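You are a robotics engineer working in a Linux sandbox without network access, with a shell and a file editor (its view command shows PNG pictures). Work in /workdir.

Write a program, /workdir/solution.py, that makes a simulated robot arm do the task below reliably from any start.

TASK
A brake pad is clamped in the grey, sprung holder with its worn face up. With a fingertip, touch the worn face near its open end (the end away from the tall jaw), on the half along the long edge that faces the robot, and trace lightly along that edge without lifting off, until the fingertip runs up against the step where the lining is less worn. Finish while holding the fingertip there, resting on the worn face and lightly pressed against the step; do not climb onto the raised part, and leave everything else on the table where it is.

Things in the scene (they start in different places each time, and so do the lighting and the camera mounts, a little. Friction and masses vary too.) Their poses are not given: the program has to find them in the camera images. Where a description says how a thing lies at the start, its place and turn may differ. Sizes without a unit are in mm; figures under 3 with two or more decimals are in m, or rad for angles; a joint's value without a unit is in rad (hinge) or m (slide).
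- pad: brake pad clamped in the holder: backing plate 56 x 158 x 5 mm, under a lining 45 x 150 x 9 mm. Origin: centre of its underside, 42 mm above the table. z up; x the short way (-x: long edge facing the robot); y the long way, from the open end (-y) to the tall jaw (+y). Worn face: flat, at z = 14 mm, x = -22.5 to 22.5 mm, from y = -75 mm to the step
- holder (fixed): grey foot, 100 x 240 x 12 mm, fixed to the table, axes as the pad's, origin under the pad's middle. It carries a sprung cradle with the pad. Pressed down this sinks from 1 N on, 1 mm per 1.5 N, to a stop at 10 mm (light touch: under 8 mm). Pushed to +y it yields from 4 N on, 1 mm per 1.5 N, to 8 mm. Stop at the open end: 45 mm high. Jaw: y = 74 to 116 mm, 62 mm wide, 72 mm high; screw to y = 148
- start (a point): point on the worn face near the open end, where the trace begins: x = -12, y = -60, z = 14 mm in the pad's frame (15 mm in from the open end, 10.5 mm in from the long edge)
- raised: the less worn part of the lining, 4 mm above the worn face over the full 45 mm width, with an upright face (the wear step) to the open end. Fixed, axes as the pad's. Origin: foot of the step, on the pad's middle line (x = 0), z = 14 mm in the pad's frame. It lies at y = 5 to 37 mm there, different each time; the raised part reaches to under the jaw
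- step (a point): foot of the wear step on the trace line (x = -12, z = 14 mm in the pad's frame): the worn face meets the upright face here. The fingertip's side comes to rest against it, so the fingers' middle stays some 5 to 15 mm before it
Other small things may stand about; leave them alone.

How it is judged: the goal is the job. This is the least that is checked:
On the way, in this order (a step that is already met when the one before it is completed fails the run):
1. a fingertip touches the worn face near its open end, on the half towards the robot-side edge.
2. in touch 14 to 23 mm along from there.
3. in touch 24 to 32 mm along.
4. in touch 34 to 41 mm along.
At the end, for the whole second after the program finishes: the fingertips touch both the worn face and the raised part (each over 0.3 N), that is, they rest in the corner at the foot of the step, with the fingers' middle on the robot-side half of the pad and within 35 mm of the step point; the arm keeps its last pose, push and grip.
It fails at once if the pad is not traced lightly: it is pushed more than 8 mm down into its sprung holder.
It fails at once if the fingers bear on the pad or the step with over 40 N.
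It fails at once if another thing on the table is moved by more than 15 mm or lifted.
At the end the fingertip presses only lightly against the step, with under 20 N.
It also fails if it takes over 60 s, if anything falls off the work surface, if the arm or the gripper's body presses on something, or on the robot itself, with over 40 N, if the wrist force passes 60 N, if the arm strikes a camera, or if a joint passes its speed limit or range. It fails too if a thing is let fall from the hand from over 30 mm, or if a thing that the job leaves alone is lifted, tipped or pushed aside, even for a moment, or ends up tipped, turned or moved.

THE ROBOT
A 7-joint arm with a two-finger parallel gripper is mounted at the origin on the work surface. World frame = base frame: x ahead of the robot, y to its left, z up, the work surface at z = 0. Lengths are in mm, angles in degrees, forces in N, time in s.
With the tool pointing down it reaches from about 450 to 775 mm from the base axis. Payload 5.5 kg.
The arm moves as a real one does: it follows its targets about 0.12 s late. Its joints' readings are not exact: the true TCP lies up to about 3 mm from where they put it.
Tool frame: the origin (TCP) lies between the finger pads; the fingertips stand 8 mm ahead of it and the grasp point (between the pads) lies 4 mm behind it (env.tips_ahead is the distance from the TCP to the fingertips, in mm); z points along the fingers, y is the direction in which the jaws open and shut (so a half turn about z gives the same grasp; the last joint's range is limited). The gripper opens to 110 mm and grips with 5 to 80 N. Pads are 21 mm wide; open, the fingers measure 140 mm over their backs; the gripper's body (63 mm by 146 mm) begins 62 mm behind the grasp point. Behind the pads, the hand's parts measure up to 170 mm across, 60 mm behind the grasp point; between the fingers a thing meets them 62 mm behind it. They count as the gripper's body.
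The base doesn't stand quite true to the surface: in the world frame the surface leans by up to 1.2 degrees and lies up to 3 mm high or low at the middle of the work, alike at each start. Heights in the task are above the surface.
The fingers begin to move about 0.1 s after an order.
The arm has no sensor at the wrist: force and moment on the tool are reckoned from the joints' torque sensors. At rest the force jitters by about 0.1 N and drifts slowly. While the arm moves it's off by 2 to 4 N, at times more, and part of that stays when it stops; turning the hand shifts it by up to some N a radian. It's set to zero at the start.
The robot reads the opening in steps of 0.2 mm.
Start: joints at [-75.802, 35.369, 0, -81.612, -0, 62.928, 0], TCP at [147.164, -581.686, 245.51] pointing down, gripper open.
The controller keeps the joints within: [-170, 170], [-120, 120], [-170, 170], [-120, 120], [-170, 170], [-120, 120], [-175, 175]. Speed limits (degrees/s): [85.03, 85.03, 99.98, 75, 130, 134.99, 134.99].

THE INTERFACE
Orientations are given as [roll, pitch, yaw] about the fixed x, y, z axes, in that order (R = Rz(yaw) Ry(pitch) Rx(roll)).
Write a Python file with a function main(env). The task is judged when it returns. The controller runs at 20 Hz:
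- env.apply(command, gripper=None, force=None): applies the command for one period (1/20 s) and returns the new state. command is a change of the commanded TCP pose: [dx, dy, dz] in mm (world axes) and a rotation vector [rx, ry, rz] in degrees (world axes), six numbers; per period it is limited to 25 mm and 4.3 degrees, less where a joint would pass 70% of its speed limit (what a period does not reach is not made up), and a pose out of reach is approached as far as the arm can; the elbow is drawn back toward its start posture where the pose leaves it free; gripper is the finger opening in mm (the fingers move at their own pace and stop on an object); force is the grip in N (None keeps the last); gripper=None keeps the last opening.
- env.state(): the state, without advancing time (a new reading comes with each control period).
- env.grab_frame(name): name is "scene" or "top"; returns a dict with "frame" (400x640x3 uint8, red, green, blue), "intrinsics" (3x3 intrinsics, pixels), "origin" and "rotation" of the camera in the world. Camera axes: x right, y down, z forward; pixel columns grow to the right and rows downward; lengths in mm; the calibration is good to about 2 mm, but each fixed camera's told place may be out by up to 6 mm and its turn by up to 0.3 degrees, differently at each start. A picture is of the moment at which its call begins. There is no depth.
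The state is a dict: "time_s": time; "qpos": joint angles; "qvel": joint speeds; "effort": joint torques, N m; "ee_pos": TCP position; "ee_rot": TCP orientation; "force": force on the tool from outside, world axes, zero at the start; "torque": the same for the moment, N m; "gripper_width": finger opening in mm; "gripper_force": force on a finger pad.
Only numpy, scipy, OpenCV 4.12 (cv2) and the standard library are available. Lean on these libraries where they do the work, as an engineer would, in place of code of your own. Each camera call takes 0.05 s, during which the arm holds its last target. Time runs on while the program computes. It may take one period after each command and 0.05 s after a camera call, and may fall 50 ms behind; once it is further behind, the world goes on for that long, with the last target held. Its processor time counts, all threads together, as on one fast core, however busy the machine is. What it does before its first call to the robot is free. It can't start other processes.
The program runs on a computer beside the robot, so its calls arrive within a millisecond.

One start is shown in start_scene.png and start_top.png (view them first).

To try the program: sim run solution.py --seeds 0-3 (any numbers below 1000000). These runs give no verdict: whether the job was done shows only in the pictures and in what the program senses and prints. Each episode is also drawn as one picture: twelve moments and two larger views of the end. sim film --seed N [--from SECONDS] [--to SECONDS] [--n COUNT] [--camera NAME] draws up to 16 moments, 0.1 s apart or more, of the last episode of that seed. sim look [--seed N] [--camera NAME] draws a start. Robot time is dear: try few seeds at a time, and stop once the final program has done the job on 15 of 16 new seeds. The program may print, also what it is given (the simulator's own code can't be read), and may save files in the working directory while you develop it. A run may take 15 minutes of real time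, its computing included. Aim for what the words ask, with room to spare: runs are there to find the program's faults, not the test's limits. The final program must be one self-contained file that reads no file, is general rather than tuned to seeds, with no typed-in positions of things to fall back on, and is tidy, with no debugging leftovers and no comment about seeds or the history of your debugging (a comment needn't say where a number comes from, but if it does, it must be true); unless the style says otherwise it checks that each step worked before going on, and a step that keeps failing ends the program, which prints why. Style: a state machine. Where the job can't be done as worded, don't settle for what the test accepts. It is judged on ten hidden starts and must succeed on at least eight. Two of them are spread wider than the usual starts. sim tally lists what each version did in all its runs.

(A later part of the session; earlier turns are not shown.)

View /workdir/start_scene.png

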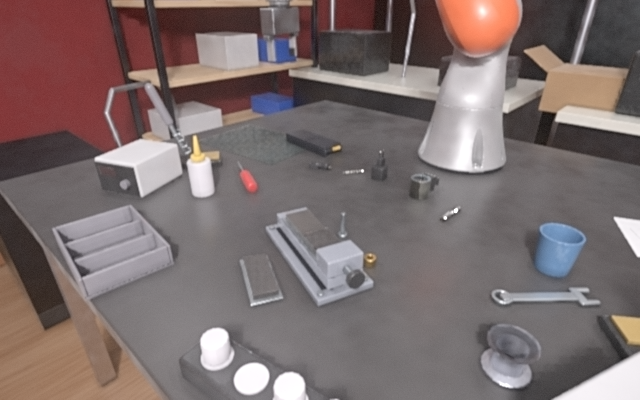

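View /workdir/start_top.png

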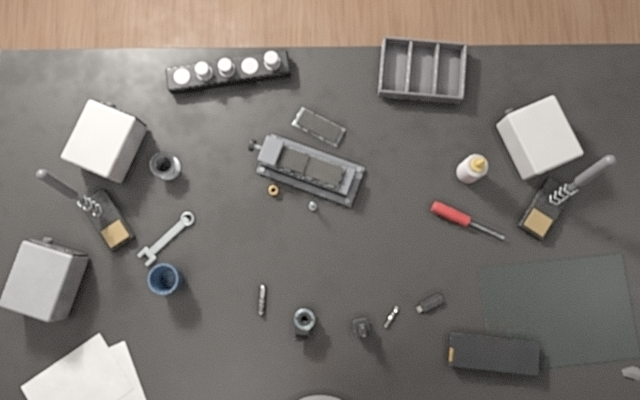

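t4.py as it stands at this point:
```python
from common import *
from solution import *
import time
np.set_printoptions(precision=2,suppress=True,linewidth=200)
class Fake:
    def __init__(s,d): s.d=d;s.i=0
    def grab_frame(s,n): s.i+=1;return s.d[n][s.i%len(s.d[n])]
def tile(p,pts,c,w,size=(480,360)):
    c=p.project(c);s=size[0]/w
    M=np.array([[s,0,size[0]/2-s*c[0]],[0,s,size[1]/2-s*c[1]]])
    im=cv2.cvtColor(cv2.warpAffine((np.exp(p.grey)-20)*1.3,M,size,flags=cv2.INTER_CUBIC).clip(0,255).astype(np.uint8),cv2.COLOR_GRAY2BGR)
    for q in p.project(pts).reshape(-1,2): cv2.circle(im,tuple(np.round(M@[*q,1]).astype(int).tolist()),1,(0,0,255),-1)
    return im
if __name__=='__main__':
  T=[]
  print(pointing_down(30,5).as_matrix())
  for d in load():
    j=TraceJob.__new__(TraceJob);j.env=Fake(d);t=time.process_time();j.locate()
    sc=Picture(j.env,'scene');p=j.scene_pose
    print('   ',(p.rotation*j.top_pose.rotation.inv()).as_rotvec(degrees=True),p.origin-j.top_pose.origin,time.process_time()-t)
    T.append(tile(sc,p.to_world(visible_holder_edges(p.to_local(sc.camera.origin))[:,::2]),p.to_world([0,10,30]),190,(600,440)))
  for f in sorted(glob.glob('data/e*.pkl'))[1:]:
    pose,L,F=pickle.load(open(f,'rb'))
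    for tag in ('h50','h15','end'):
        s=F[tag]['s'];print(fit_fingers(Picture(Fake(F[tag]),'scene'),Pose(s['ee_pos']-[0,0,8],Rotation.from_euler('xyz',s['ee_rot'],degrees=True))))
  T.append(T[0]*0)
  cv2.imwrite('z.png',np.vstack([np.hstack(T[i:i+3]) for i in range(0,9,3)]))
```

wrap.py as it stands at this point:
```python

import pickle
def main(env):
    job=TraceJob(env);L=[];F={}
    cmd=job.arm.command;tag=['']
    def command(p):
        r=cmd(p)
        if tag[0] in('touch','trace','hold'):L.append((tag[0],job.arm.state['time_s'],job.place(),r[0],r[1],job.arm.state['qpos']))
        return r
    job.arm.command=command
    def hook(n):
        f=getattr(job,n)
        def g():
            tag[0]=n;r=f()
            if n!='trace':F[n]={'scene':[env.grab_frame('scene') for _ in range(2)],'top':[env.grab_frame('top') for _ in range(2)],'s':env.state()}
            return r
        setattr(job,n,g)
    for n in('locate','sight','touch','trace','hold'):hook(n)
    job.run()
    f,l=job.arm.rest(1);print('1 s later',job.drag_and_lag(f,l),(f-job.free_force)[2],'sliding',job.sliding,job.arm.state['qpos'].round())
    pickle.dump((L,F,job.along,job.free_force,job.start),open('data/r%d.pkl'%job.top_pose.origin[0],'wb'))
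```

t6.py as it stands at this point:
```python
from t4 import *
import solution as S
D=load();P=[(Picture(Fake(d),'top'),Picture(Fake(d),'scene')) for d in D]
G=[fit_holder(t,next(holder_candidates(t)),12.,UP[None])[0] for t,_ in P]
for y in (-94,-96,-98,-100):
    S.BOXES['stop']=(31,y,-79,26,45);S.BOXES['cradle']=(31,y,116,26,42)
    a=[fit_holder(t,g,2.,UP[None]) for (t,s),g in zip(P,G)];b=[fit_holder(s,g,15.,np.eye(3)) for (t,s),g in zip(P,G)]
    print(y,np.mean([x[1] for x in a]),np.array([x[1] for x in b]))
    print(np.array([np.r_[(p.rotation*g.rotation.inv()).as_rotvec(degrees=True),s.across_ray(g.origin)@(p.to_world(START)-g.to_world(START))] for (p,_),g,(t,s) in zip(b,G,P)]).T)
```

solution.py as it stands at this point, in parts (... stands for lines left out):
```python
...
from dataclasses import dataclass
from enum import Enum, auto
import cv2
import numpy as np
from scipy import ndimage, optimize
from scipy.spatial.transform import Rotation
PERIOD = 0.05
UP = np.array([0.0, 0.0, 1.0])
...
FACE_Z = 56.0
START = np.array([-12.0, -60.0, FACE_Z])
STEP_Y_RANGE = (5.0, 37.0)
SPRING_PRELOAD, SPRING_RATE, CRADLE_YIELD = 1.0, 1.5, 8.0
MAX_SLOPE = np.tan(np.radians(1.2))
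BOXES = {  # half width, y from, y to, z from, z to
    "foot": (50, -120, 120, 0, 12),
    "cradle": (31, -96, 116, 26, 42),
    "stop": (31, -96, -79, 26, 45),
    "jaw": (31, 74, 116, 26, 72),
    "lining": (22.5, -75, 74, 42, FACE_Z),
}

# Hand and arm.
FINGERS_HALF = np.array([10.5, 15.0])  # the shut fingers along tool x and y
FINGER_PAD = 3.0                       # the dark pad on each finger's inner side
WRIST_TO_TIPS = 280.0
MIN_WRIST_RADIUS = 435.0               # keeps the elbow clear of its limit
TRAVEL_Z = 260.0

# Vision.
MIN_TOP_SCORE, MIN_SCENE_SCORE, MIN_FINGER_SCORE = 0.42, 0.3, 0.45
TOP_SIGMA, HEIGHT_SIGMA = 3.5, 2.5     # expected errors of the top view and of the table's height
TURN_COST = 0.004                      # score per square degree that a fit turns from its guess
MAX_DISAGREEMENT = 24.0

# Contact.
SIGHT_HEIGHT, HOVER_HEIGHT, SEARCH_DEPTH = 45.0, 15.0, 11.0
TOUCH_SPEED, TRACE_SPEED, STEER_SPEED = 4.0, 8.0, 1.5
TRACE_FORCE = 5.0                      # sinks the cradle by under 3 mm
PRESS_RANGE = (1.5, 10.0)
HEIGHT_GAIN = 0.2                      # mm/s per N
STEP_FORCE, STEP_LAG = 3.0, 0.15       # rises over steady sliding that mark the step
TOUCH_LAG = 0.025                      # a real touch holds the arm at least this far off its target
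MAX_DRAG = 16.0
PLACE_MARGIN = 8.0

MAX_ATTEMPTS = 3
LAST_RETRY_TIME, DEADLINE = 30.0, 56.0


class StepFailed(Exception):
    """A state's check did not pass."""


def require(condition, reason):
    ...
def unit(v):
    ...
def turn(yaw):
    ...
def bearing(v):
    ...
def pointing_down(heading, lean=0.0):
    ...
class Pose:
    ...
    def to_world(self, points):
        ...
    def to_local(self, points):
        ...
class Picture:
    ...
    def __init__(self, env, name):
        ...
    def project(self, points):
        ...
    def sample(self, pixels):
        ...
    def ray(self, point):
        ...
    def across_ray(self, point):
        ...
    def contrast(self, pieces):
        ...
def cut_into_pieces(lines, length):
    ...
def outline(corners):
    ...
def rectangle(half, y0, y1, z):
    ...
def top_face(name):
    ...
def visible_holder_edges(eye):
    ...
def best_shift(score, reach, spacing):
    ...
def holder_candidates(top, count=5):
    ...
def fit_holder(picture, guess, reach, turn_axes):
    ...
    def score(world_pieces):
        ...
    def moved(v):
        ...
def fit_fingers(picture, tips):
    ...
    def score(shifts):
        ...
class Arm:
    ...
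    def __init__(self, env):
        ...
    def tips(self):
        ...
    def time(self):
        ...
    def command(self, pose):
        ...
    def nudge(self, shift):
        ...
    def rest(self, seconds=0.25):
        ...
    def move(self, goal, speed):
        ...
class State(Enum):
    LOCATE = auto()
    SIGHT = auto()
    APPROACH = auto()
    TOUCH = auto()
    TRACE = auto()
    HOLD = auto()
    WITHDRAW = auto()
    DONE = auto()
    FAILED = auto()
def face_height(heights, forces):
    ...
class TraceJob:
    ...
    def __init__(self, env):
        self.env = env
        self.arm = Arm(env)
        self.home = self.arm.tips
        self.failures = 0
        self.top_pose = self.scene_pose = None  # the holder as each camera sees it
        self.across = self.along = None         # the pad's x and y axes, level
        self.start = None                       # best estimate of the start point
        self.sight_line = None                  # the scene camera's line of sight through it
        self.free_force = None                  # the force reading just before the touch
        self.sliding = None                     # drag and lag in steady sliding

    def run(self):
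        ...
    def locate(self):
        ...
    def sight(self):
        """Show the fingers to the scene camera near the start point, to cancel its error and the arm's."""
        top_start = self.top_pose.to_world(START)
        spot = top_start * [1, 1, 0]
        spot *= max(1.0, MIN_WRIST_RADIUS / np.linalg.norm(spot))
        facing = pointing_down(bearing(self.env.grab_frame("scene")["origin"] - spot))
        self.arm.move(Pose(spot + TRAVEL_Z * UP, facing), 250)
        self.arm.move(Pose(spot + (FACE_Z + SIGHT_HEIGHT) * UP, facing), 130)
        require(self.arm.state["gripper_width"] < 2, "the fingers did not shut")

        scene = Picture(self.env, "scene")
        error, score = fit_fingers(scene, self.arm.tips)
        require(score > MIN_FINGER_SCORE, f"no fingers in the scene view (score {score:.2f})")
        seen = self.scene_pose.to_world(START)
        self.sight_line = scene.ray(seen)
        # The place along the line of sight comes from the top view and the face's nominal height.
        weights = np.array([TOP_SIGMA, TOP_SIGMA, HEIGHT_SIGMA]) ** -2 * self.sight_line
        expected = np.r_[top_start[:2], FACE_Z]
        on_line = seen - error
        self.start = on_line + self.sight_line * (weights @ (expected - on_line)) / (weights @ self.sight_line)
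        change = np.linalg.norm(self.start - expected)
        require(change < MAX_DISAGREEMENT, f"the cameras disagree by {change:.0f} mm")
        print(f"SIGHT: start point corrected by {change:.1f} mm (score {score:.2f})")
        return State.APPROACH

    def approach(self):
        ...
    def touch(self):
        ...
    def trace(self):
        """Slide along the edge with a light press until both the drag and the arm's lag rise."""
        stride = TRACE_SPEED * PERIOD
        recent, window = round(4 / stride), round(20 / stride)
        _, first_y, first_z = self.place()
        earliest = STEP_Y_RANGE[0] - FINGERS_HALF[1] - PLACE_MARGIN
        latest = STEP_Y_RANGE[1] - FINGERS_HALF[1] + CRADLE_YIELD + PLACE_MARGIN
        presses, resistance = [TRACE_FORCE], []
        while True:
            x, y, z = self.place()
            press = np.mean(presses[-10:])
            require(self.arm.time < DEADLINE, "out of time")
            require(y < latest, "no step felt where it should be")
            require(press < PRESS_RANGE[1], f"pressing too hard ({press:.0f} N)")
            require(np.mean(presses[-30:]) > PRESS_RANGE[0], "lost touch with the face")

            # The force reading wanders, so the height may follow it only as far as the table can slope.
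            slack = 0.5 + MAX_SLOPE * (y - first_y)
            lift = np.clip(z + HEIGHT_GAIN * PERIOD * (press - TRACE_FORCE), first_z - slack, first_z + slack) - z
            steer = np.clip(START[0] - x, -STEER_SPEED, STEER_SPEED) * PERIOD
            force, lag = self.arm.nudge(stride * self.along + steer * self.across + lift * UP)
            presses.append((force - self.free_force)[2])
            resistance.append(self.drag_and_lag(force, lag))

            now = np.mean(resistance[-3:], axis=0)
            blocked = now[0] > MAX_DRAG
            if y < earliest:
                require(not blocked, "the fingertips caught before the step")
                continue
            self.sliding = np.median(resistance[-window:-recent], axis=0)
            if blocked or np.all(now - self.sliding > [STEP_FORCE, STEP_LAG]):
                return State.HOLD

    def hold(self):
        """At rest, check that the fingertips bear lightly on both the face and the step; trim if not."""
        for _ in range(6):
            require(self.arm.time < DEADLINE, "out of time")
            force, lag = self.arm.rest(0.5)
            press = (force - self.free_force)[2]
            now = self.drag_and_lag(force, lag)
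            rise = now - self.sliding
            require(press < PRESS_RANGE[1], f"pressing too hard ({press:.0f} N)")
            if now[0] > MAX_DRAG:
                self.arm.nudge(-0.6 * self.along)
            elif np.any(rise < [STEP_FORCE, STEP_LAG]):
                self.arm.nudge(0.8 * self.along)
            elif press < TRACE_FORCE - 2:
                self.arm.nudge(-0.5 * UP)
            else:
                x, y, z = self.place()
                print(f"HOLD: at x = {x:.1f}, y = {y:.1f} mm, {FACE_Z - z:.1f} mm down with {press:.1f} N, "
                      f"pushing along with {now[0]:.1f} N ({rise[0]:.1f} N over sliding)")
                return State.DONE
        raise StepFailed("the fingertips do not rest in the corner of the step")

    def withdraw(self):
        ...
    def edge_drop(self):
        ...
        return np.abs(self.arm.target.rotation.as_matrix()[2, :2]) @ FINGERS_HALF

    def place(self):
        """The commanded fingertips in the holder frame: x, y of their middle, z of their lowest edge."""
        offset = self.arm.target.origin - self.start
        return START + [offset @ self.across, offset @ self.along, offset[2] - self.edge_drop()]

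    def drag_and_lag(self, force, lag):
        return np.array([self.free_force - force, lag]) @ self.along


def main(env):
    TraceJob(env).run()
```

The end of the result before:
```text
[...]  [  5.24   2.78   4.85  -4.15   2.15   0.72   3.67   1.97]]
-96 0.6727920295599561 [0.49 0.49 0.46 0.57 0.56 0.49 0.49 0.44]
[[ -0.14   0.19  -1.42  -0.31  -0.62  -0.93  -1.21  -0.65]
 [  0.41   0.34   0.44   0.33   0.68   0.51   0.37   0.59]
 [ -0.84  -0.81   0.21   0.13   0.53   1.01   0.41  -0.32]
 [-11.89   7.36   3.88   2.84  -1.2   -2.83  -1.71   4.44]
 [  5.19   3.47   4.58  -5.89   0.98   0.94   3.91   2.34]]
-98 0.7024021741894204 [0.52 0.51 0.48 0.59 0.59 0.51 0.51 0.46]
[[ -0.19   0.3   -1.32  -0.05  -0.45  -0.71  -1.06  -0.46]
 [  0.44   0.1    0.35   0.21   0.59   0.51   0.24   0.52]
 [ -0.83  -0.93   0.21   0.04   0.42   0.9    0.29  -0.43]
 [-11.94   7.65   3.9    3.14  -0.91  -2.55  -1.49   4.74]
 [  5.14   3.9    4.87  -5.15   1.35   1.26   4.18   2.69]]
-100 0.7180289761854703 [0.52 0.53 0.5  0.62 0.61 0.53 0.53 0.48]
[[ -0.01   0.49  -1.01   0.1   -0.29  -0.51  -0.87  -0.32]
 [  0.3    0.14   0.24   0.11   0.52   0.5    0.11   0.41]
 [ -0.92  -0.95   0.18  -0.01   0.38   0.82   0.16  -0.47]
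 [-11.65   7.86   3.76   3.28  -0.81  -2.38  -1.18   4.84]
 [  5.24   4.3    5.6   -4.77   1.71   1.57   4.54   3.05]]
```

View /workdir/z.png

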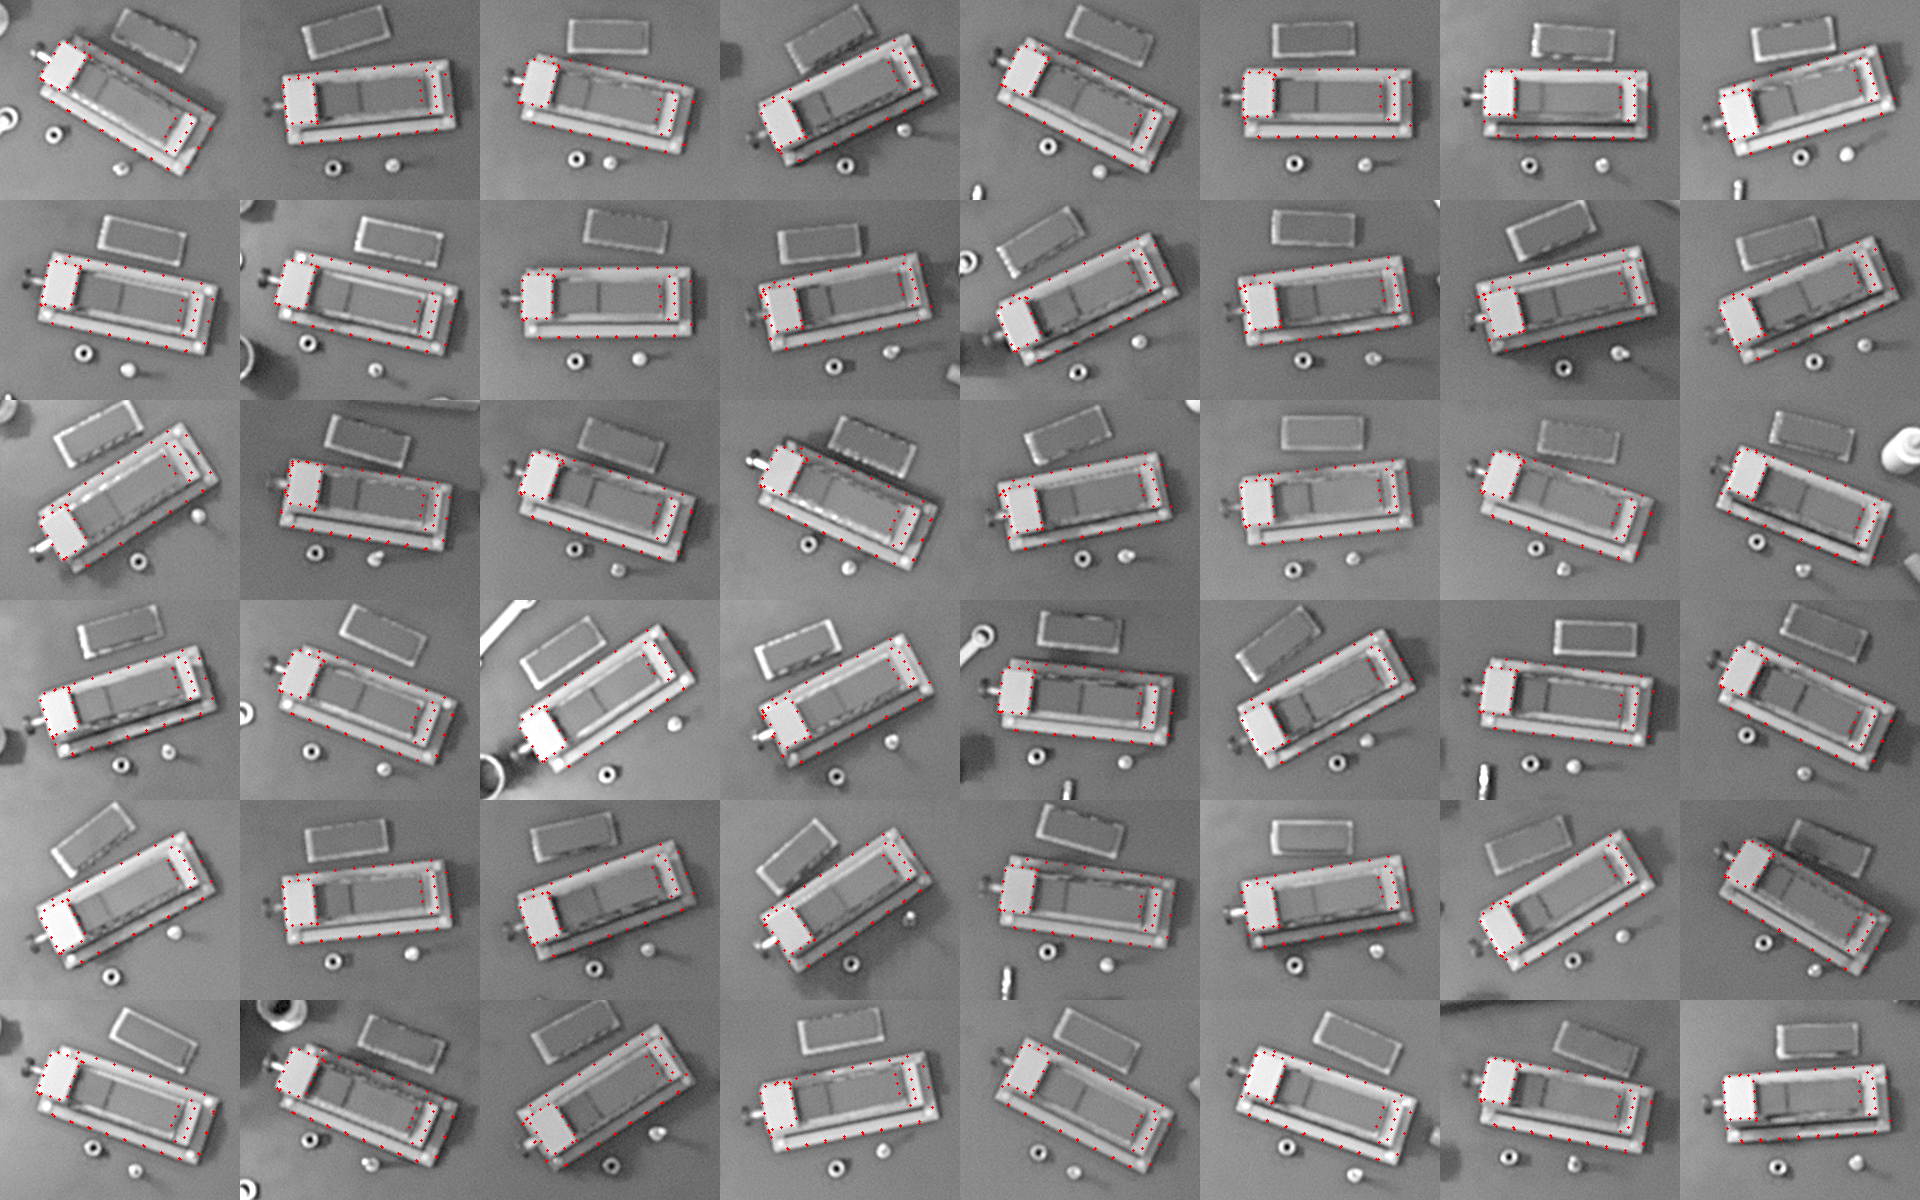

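```bash
cd /workdir; sed -i 's/(-94,-96,-98,-100)/(-99,-100,-101,-102)/; /print(np.array(\[np.r_/d' t6.py; python3 t6.py
python3 - <<'E'
s=open('solution.py').read()
s=s.replace("-96","-100")
s=s.replace("LAST_RETRY_TIME, DEADLINE = 30.0, 56.0","LAST_RETRY_TIME, DEADLINE = 25.0, 56.5")
s=s.replace("self.sliding = None                     # drag and lag in steady sliding","self.sliding_drag = None                # the drag just before the step")
s=s.replace('''            self.sliding = np.median(resistance[-window:-recent], axis=0)
            if blocked or np.all(now - self.sliding > [STEP_FORCE, STEP_LAG]):
''','''            sliding = np.median(resistance[-window:-recent], axis=0)
            if blocked or np.all(now - sliding > [STEP_FORCE, STEP_LAG]):
                self.sliding_drag = sliding[0]
''')
s=s.replace("resistance.append(self.drag_and_lag(force, lag))","resistance.append(np.array([self.free_force - force, lag]) @ self.along)")
s=s.replace('''
    def drag_and_lag(self, force, lag):
        return np.array([self.free_force - force, lag]) @ self.along
''','')
s=s.replace('''            force, lag = self.arm.rest(0.5)
            press = (force - self.free_force)[2]
            now = self.drag_and_lag(force, lag)
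            rise = now - self.sliding
''','''            force = self.arm.rest(0.5)[0] - self.free_force
            press, drag = force[2], -force @ self.along
            rise = drag - self.sliding_drag
''')
s=s.replace("            if now[0] > MAX_DRAG:\n","            if drag > MAX_DRAG:\n").replace("elif np.any(rise < [STEP_FORCE, STEP_LAG]):","elif rise < STEP_FORCE - 0.5:")
s=s.replace("{now[0]:.1f} N ({rise[0]:.1f}","{drag:.1f} N ({rise:.1f}").replace("for _ in range(6):\n            require","for _ in range(4):\n            require")
open('solution.py','w').write(s)
w=open('wrap.py').read().replace("job.drag_and_lag(f,l)","(job.free_force-f)@job.along").replace("job.sliding,","job.sliding_drag,")
open('wrap.py','w').write(w)
E
cat > t7.py <<'E'
from t4 import *
T=[]
for f in sorted(glob.glob('data/r*.pkl')):
    L,F,along,f0,start=pickle.load(open(f,'rb'))
    top=Picture(Fake(F['locate']),'top');g=fit_holder(top,next(holder_candidates(top)),12.,UP[None])[0]
    ys=np.arange(0,42,.25);pr=top.sample(top.project(g.to_world(np.dstack(np.meshgrid(np.arange(-17,18.),ys,[58.],indexing='ij'))))).mean(0)
    tr=[l for l in L if l[0]=='trace'];y=np.array([l[2][1] for l in tr]);lag=np.array([l[4]@along for l in tr]);dr=np.array([(f0-l[3])@along for l in tr]);pz=np.array([(l[3]-f0)[2] for l in tr])
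    b=np.median(lag[-50:-15]);k=np.nonzero(lag<b+.03)[0][-1];sl=np.median(dr[-50:-15])
    felt=y[k]-lag[k]+15-max(0,(sl-4)/1.5)
    to=[l for l in L if l[0]=='touch']
    print(f,'step seen %.1f felt %.1f'%(ys[pr.argmin()],felt),'start-top',g.to_local(start)-START,'press %.1f..%.1f'%(pz.min(),pz.max()),'lagnoise %.3f'%np.ptp(lag[-60:-15]),'lagrise %.2f'%(lag[-1]-b),'touchlag %.3f'%np.linalg.norm(to[-1][4]-to[10][4]))
    for n in('touch','hold'):
        if n in F:
            p=Picture(Fake(F[n]),'scene');T.append(tile(p,np.zeros((1,3)),g.to_world([0,-15,60]),100,(450,340)))
while len(T)%4:T.append(T[0]*0)
cv2.imwrite('z.png',np.vstack([np.hstack(T[i:i+4]) for i in range(0,len(T),4)]))
E
rm data/r*.pkl; cat solution.py wrap.py > dev.py; sim run dev.py --seeds 1-3;  sim run dev.py --seeds 123; python3 t7.py
```

View /workdir/z.png

```text
-99 0.7135584690430905 [0.53 0.52 0.49 0.6  0.6  0.52 0.52 0.47]
-100 0.7180289761854703 [0.52 0.53 0.5  0.62 0.61 0.53 0.53 0.48]
-101 0.7205996428016149 [0.51 0.54 0.5  0.62 0.62 0.53 0.54 0.49]
-102 0.7193698444336059 [0.5  0.54 0.51 0.63 0.62 0.53 0.54 0.49]
seed 1: ran (26.32 s, 0.57 s of it while the program computed)
  peaks (forces smoothed over 0.04 s; joint_speed as a share of its limit): {'wrist_N': 11.52, 'joint_speed': 0.38}
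  printed:
    LOCATE: holder at [636. 122.], turned 31 deg (scores 0.66, 0.52)
    SIGHT: start point corrected by 12.3 mm (score 0.88)
    TOUCH: at x = -12.9, y = -60.2 mm, 2.4 mm down with 4.5 N
    HOLD: at x = -12.0, y = 7.0 mm, 4.2 mm down with 5.2 N, pushing along with 9.5 N (4.7 N over sliding)
    DONE at 23.7 s
    1 s later 9.564071162707526 5.218498399297767 sliding 4.811165739215765 [ 10.  54.  -0. -78.  -0.  48. -21.]
seed 2: ran (28.21 s, 0.46 s of it while the program computed)
  peaks (forces smoothed over 0.04 s; joint_speed as a share of its limit): {'wrist_N': 12.64, 'joint_speed': 0.39}
  printed:
    LOCATE: holder at [519.  55.], turned -28 deg (scores 0.75, 0.53)
    SIGHT: start point corrected by 4.0 mm (score 0.88)
    TOUCH: at x = -8.9, y = -54.1 mm, 3.1 mm down with 5.3 N
    HOLD: at x = -12.0, y = 17.1 mm, 2.6 mm down with 6.0 N, pushing along with 11.6 N (5.2 N over sliding)
    DONE at 25.6 s
    1 s later 11.738212670245263 5.992911250734414 sliding 6.403679380573534 [   8.   43.   -0. -102.    0.   34.   36.]
seed 3: ran (24.82 s, 0.62 s of it while the program computed)
  peaks (forces smoothed over 0.04 s; joint_speed as a share of its limit): {'wrist_N': 10.65, 'joint_speed': 0.38}
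  printed:
    LOCATE: holder at [442.  24.], turned 6 deg (scores 0.67, 0.50)
    SIGHT: start point corrected by 4.4 mm (score 0.89)
    TOUCH: at x = -12.1, y = -60.0 mm, 3.0 mm down with 5.0 N
    HOLD: at x = -12.0, y = -2.0 mm, 2.7 mm down with 5.3 N, pushing along with 10.9 N (5.7 N over sliding)
    DONE at 22.2 s
    1 s later 10.823585957263216 5.404224099902952 sliding 5.263724370059518 [   3.   38.    0. -116.   -0.   27.   -2.]
seed 1 drawn, picture: /workdir/pics/film_16_1.png
seed 2 drawn, picture: /workdir/pics/film_16_2.png
seed 3 drawn, picture: /workdir/pics/film_16_3.png
3 run
seed 123: ran (27.07 s, 0.57 s of it while the program computed)
  peaks (forces smoothed over 0.04 s; joint_speed as a share of its limit): {'wrist_N': 13.1, 'joint_speed': 0.41}
  printed:
    LOCATE: holder at [ 585. -186.], turned -22 deg (scores 0.73, 0.53)
    SIGHT: start point corrected by 5.5 mm (score 0.88)
    TOUCH: at x = -9.8, y = -52.8 mm, 2.6 mm down with 4.8 N
    HOLD: at x = -12.0, y = 6.4 mm, 2.6 mm down with 6.4 N, pushing along with 11.6 N (5.3 N over sliding)
    DONE at 24.5 s
    1 s later 11.619337523933034 6.31012650376929 sliding 6.2840238557334285 [-18.  51.  -0. -86.   0.  44.   4.]
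seed 123 drawn, picture: /workdir/pics/film_17_123.png
1 run
data/r442.pkl step seen 6.0 felt 8.6 start-top [ 2.03  2.48 -3.07] press 4.1..6.6 lagnoise 0.023 lagrise 0.20 touchlag 0.112
data/r519.pkl step seen 22.2 felt 26.4 start-top [-6.86 -5.07 -2.64] press 3.5..7.3 lagnoise 0.022 lagrise 0.29 touchlag 0.105
data/r585.pkl step seen 8.8 felt 14.1 start-top [ -1.48 -10.93  -1.13] press 3.8..6.7 lagnoise 0.035 lagrise 0.49 touchlag 0.151
data/r635.pkl step seen 13.8 felt 16.5 start-top [  1.18 -12.1   -0.29] press 2.4..5.1 lagnoise 0.042 lagrise 0.39 touchlag 0.134
```

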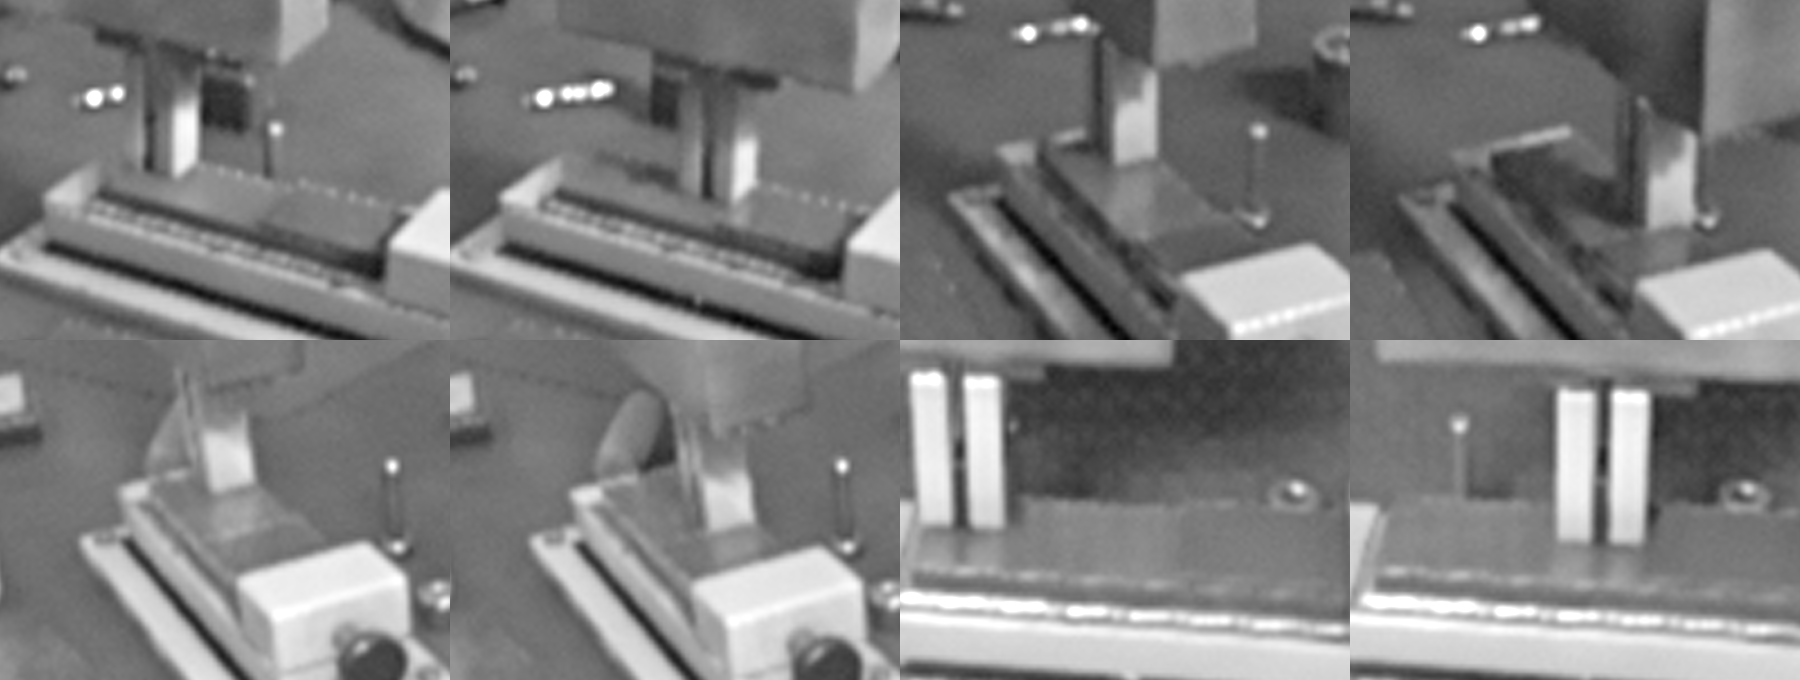

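```bash
cd /workdir; python3 - <<'E'
s=open('solution.py').read()
s=s.replace("HEIGHT_SIGMA = 3.5, 2.5","HEIGHT_SIGMA = 6.0, 2.5").replace("STEP_LAG = 3.0, 0.15","STEP_LAG = 3.0, 0.12")
s=s.replace('''        self.arm.move(Pose(spot + (FACE_Z + SIGHT_HEIGHT) * UP, facing), 130)
''','''        height = FACE_Z + SIGHT_HEIGHT + 30 * self.failures  # a new background on each attempt
        self.arm.move(Pose(spot + height * UP, facing), 130)
''')
open('solution.py','w').write(s)
E
rm data/r*.pkl; cat solution.py wrap.py | sed 's/MIN_WRIST_RADIUS = 435.0/MIN_WRIST_RADIUS = 470.0/' > dev.py; sim run dev.py --seeds 129; python3 t7.py; sim run solution.py --seeds 2000-2003
```

View /workdir/z.png

```text
seed 129: ran (27.63 s, 0.53 s of it while the program computed)
  peaks (forces smoothed over 0.04 s; joint_speed as a share of its limit): {'wrist_N': 10.74, 'joint_speed': 0.35}
  printed:
    LOCATE: holder at [451.  47.], turned 27 deg (scores 0.71, 0.52)
    SIGHT: start point corrected by 8.6 mm (score 0.78)
    TOUCH: at x = -11.3, y = -59.9 mm, 2.9 mm down with 4.5 N
    HOLD: at x = -12.0, y = 21.3 mm, 3.9 mm down with 3.5 N, pushing along with 11.3 N (4.9 N over sliding)
    DONE at 25.0 s
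    1 s later 11.490535183553085 3.488089539469089 sliding 6.462478841195495 [  10.   41.   -2. -109.   -2.   36.  -17.]
seed 129 drawn, picture: /workdir/pics/film_18_129.png
1 run
data/r450.pkl step seen 27.5 felt 31.1 start-top [ 6.01 -5.29 -2.48] press 2.9..6.0 lagnoise 0.034 lagrise 0.19 touchlag 0.107
seed 2000: ran (31.76 s, 1.91 s of it while the program computed)
  peaks (forces smoothed over 0.04 s; joint_speed as a share of its limit): {'wrist_N': 1.8, 'joint_speed': 0.38}
  printed:
    LOCATE: holder at [673. 134.], turned 0 deg (scores 0.70, 0.61)
    SIGHT failed: no fingers in the scene view (score 0.30)
    LOCATE: holder at [673. 134.], turned 0 deg (scores 0.70, 0.61)
    SIGHT failed: no fingers in the scene view (score 0.33)
    LOCATE: holder at [673. 134.], turned 0 deg (scores 0.70, 0.61)
    SIGHT failed: no fingers in the scene view (score 0.33)
    WITHDRAW failed: giving up after 3 attempts
    FAILED at 30.5 s
seed 2001: ran (24.28 s, 0.63 s of it while the program computed)
  peaks (forces smoothed over 0.04 s; joint_speed as a share of its limit): {'wrist_N': 10.96, 'joint_speed': 0.32}
  printed:
    LOCATE: holder at [539. -45.], turned 32 deg (scores 0.69, 0.57)
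    SIGHT: start point corrected by 4.7 mm (score 0.72)
    TOUCH: at x = -10.9, y = -59.8 mm, 3.0 mm down with 4.8 N
    HOLD: at x = -12.0, y = 9.0 mm, 4.3 mm down with 3.6 N, pushing along with 10.7 N (4.0 N over sliding)
    DONE at 23.0 s
seed 2002: ran (26.27 s, 0.62 s of it while the program computed)
  peaks (forces smoothed over 0.04 s; joint_speed as a share of its limit): {'wrist_N': 11.45, 'joint_speed': 0.4}
  printed:
    LOCATE: holder at [577. 133.], turned -24 deg (scores 0.65, 0.46)
    SIGHT: start point corrected by 4.6 mm (score 0.81)
    TOUCH: at x = -11.0, y = -58.6 mm, 2.6 mm down with 4.7 N
    HOLD: at x = -12.0, y = 16.6 mm, 3.3 mm down with 4.9 N, pushing along with 9.9 N (4.2 N over sliding)
    DONE at 25.0 s
seed 2003: ran (26.87 s, 0.62 s of it while the program computed)
  peaks (forces smoothed over 0.04 s; joint_speed as a share of its limit): {'wrist_N': 11.11, 'joint_speed': 0.35}
  printed:
    LOCATE: holder at [479.  57.], turned 34 deg (scores 0.69, 0.45)
    SIGHT: start point corrected by 6.7 mm (score 0.82)
    TOUCH: at x = -10.2, y = -60.0 mm, 3.1 mm down with 5.2 N
    HOLD: at x = -12.0, y = 28.0 mm, 4.0 mm down with 4.2 N, pushing along with 9.0 N (4.6 N over sliding)
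    DONE at 25.6 s
seed 2000 drawn, picture: /workdir/pics/film_22_2000.png
seed 2001 drawn, picture: /workdir/pics/film_22_2001.png
seed 2002 drawn, picture: /workdir/pics/film_22_2002.png
seed 2003 drawn, picture: /workdir/pics/film_22_2003.png
4 run
```

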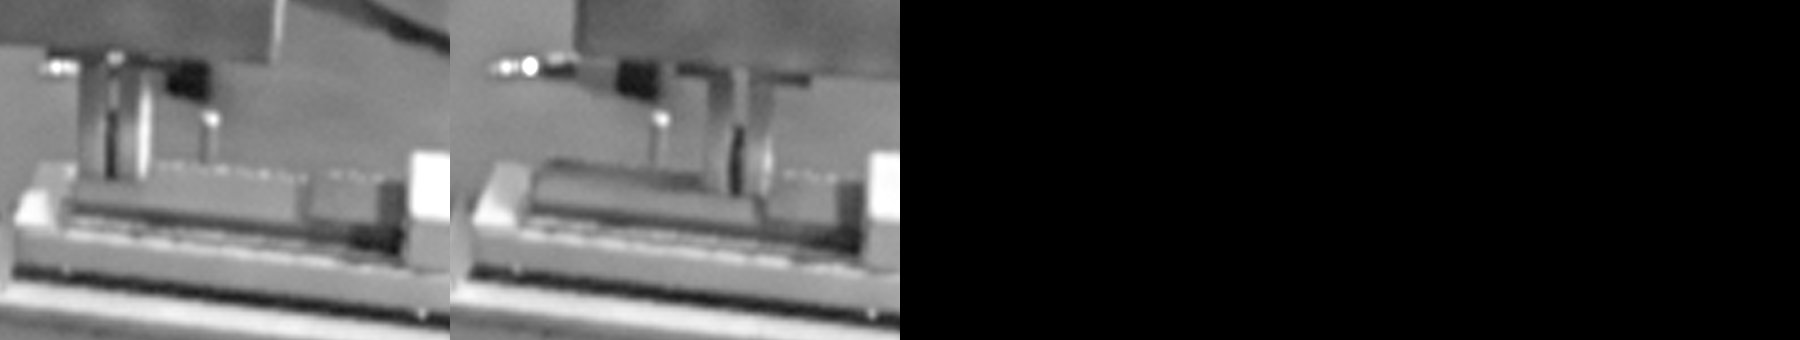

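```bash
cd /workdir; cat solution.py > exp.py; cat >> exp.py <<'E'
import pickle
def main(env):
    j=TraceJob(env);g=lambda:{'scene':[env.grab_frame('scene') for _ in range(3)],'s':env.state()}
    F=[g()];j.locate();spot=j.top_pose.to_world(START)*[1,1,0];h=bearing(F[0]['scene'][0]['origin']-spot)
    j.arm.move(Pose(spot+260*UP,pointing_down(h+30)),250)
    for d in (30,0,-30,-60,-90):
        j.arm.move(Pose(spot+101*UP,pointing_down(h+d)),130);F.append(g())
    pickle.dump(F,open('data/f%d.pkl'%spot[0],'wb'))
E
sim run exp.py --seeds 2000-2001; cat > t8.py <<'E'
from t4 import *
R=[]
for f in sorted(glob.glob('data/f*.pkl')):
    F=pickle.load(open(f,'rb'));T=[]
    for d in F:
        p=Picture(Fake(d),'scene');c=F[1]['s']['ee_pos']-[0,0,8];T.append(tile(p,c[None],c+[0,0,20],60,(320,440)))
    R.append(np.hstack(T))
cv2.imwrite('z.png',np.vstack(R))
E
python3 t8.py
```

View /workdir/z.png

```text
seed 2000: ran (12.67 s, 0.62 s of it while the program computed)
  peaks (forces smoothed over 0.04 s; joint_speed as a share of its limit): {'wrist_N': 1.26, 'joint_speed': 0.44}
  printed:
    LOCATE: holder at [673. 134.], turned 0 deg (scores 0.70, 0.61)
seed 2001: ran (12.63 s, 0.58 s of it while the program computed)
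  peaks (forces smoothed over 0.04 s; joint_speed as a share of its limit): {'wrist_N': 1.26, 'joint_speed': 0.43}
  printed:
    LOCATE: holder at [539. -45.], turned 32 deg (scores 0.69, 0.57)
seed 2000 drawn, picture: /workdir/pics/film_24_2000.png
seed 2001 drawn, picture: /workdir/pics/film_24_2001.png
2 run
```

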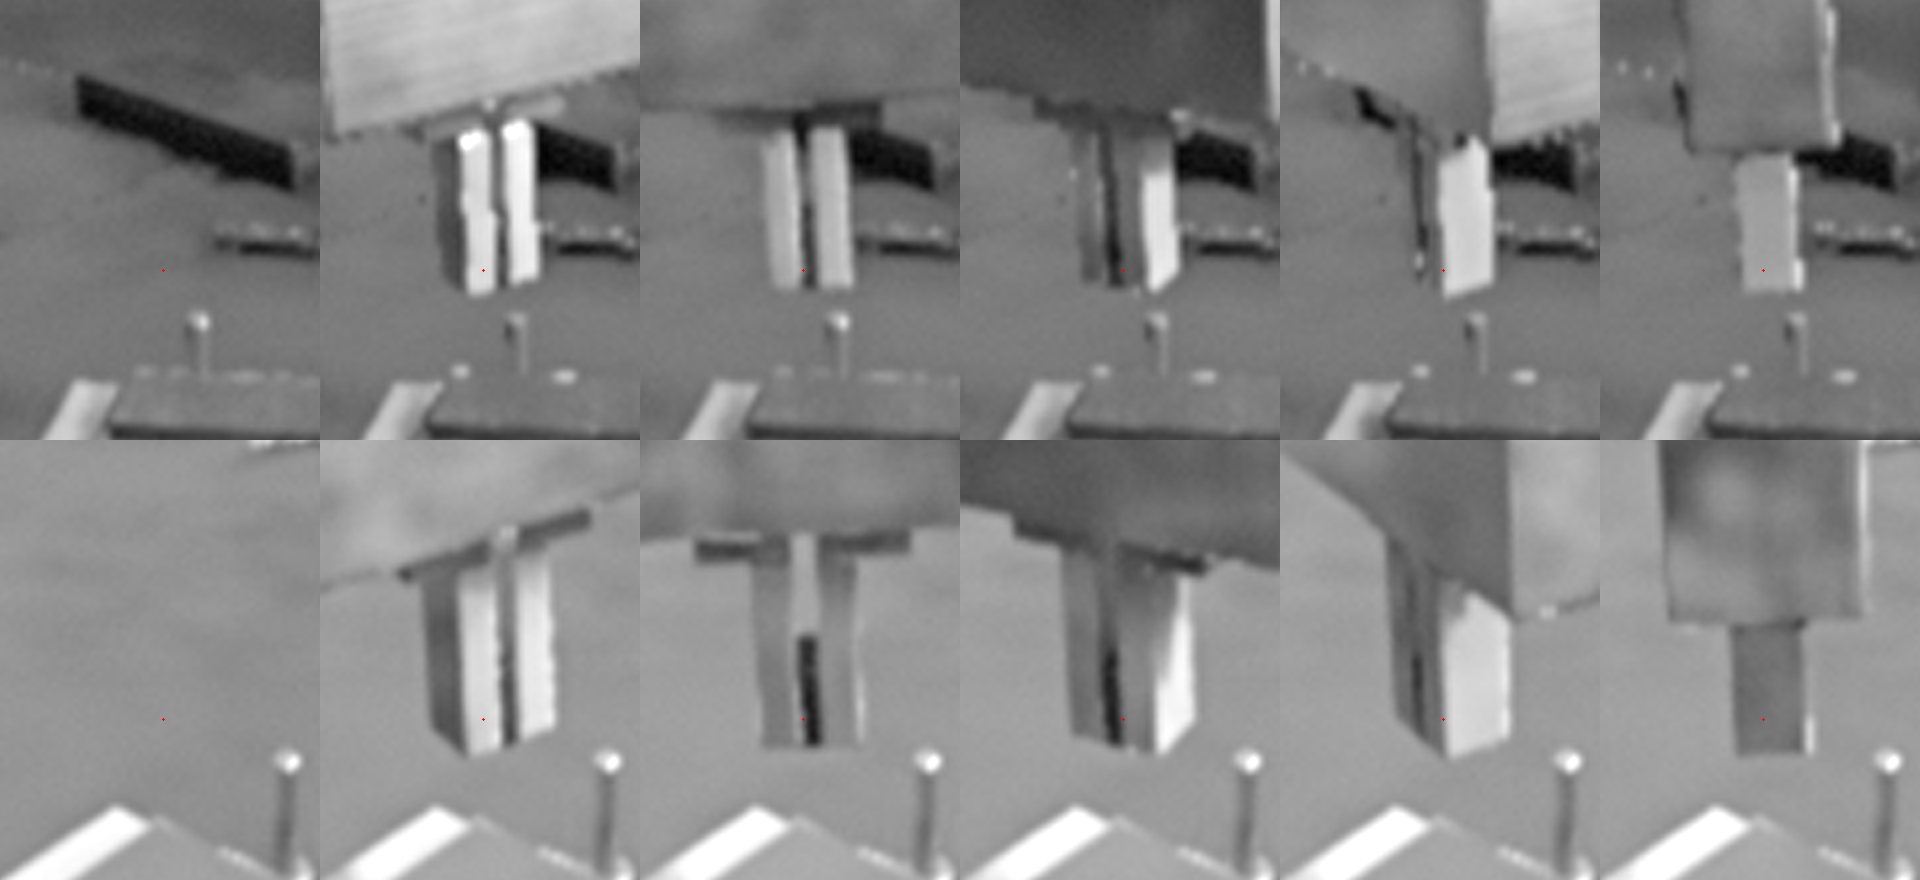

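```bash
cd /workdir; python3 - <<'E'
s=open('solution.py').read()
a=s.index('        facing = pointing_down(bearing(self.env');b=s.index('        require(score > MIN_FINGER_SCORE')
s=s[:a]+'''        facing = bearing(self.env.grab_frame("scene")["origin"] - spot)
        self.arm.move(Pose(spot + TRAVEL_Z * UP, pointing_down(facing + SIGHT_TURNS[0])), 250)
        height = FACE_Z + SIGHT_HEIGHT + 30 * self.failures  # a new background on each attempt
        fits = []
        for angle in SIGHT_TURNS:
            self.arm.move(Pose(spot + height * UP, pointing_down(facing + angle)), 130)
            require(self.arm.state["gripper_width"] < 2, "the fingers did not shut")
            scene = Picture(self.env, "scene")
            fits.append(fit_fingers(scene, self.arm.tips))
            if fits[-1][1] > CLEAR_FINGER_SCORE:
                break
        error, score = max(fits, key=lambda fit: fit[1])
'''+s[b:]
s=s.replace('''(score {score:.2f})")
        seen =''','''(score {score:.2f})")

        seen =''')
s=s.replace("TOP_SIGMA, HEIGHT_SIGMA =","CLEAR_FINGER_SCORE = 0.7\nSIGHT_TURNS = (20, 45, -5, -30, -55)   # tried in order until the fingers catch the light\nTOP_SIGMA, HEIGHT_SIGMA =")
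open('solution.py','w').write(s)
E
cat > t9.py <<'E'
from t4 import *
for f in sorted(glob.glob('data/f*.pkl')):
    for d in pickle.load(open(f,'rb'))[1:5]:
        s=d['s'];print(f,fit_fingers(Picture(Fake(d),'scene'),Pose(s['ee_pos']-[0,0,8],Rotation.from_euler('xyz',s['ee_rot'],degrees=True))))
E
python3 t9.py; sim run solution.py --seeds 2000
```

```text
data/f560.pkl (array([-0.95,  2.49, -2.53]), np.float32(0.88571835))
data/f560.pkl (array([-1.35,  2.69, -2.18]), np.float32(0.7102614))
data/f560.pkl (array([-10.57,   3.83,  11.45]), np.float32(0.2627991))
data/f560.pkl (array([-10.07,  11.05,  -1.36]), np.float32(0.26959375))
data/f661.pkl (array([-1.21,  2.84, -1.65]), np.float32(0.74448663))
data/f661.pkl (array([ 1.15,  4.63, -6.4 ]), np.float32(0.2916293))
data/f661.pkl (array([-9.34,  7.68,  2.74]), np.float32(0.16641554))
data/f661.pkl (array([-9.92, 11.24, -0.44]), np.float32(0.18670209))
seed 2000: ran (28.21 s, 0.56 s of it while the program computed)
  peaks (forces smoothed over 0.04 s; joint_speed as a share of its limit): {'wrist_N': 12.92, 'joint_speed': 0.43}
  printed:
    LOCATE: holder at [673. 134.], turned 0 deg (scores 0.70, 0.61)
    SIGHT: start point corrected by 2.0 mm (score 0.77)
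    TOUCH: at x = -13.2, y = -61.1 mm, 3.0 mm down with 5.3 N
    HOLD: at x = -12.0, y = 17.3 mm, 4.1 mm down with 4.5 N, pushing along with 11.5 N (5.7 N over sliding)
    DONE at 26.9 s
seed 2000 drawn, picture: /workdir/pics/film_25_2000.png
1 run
```

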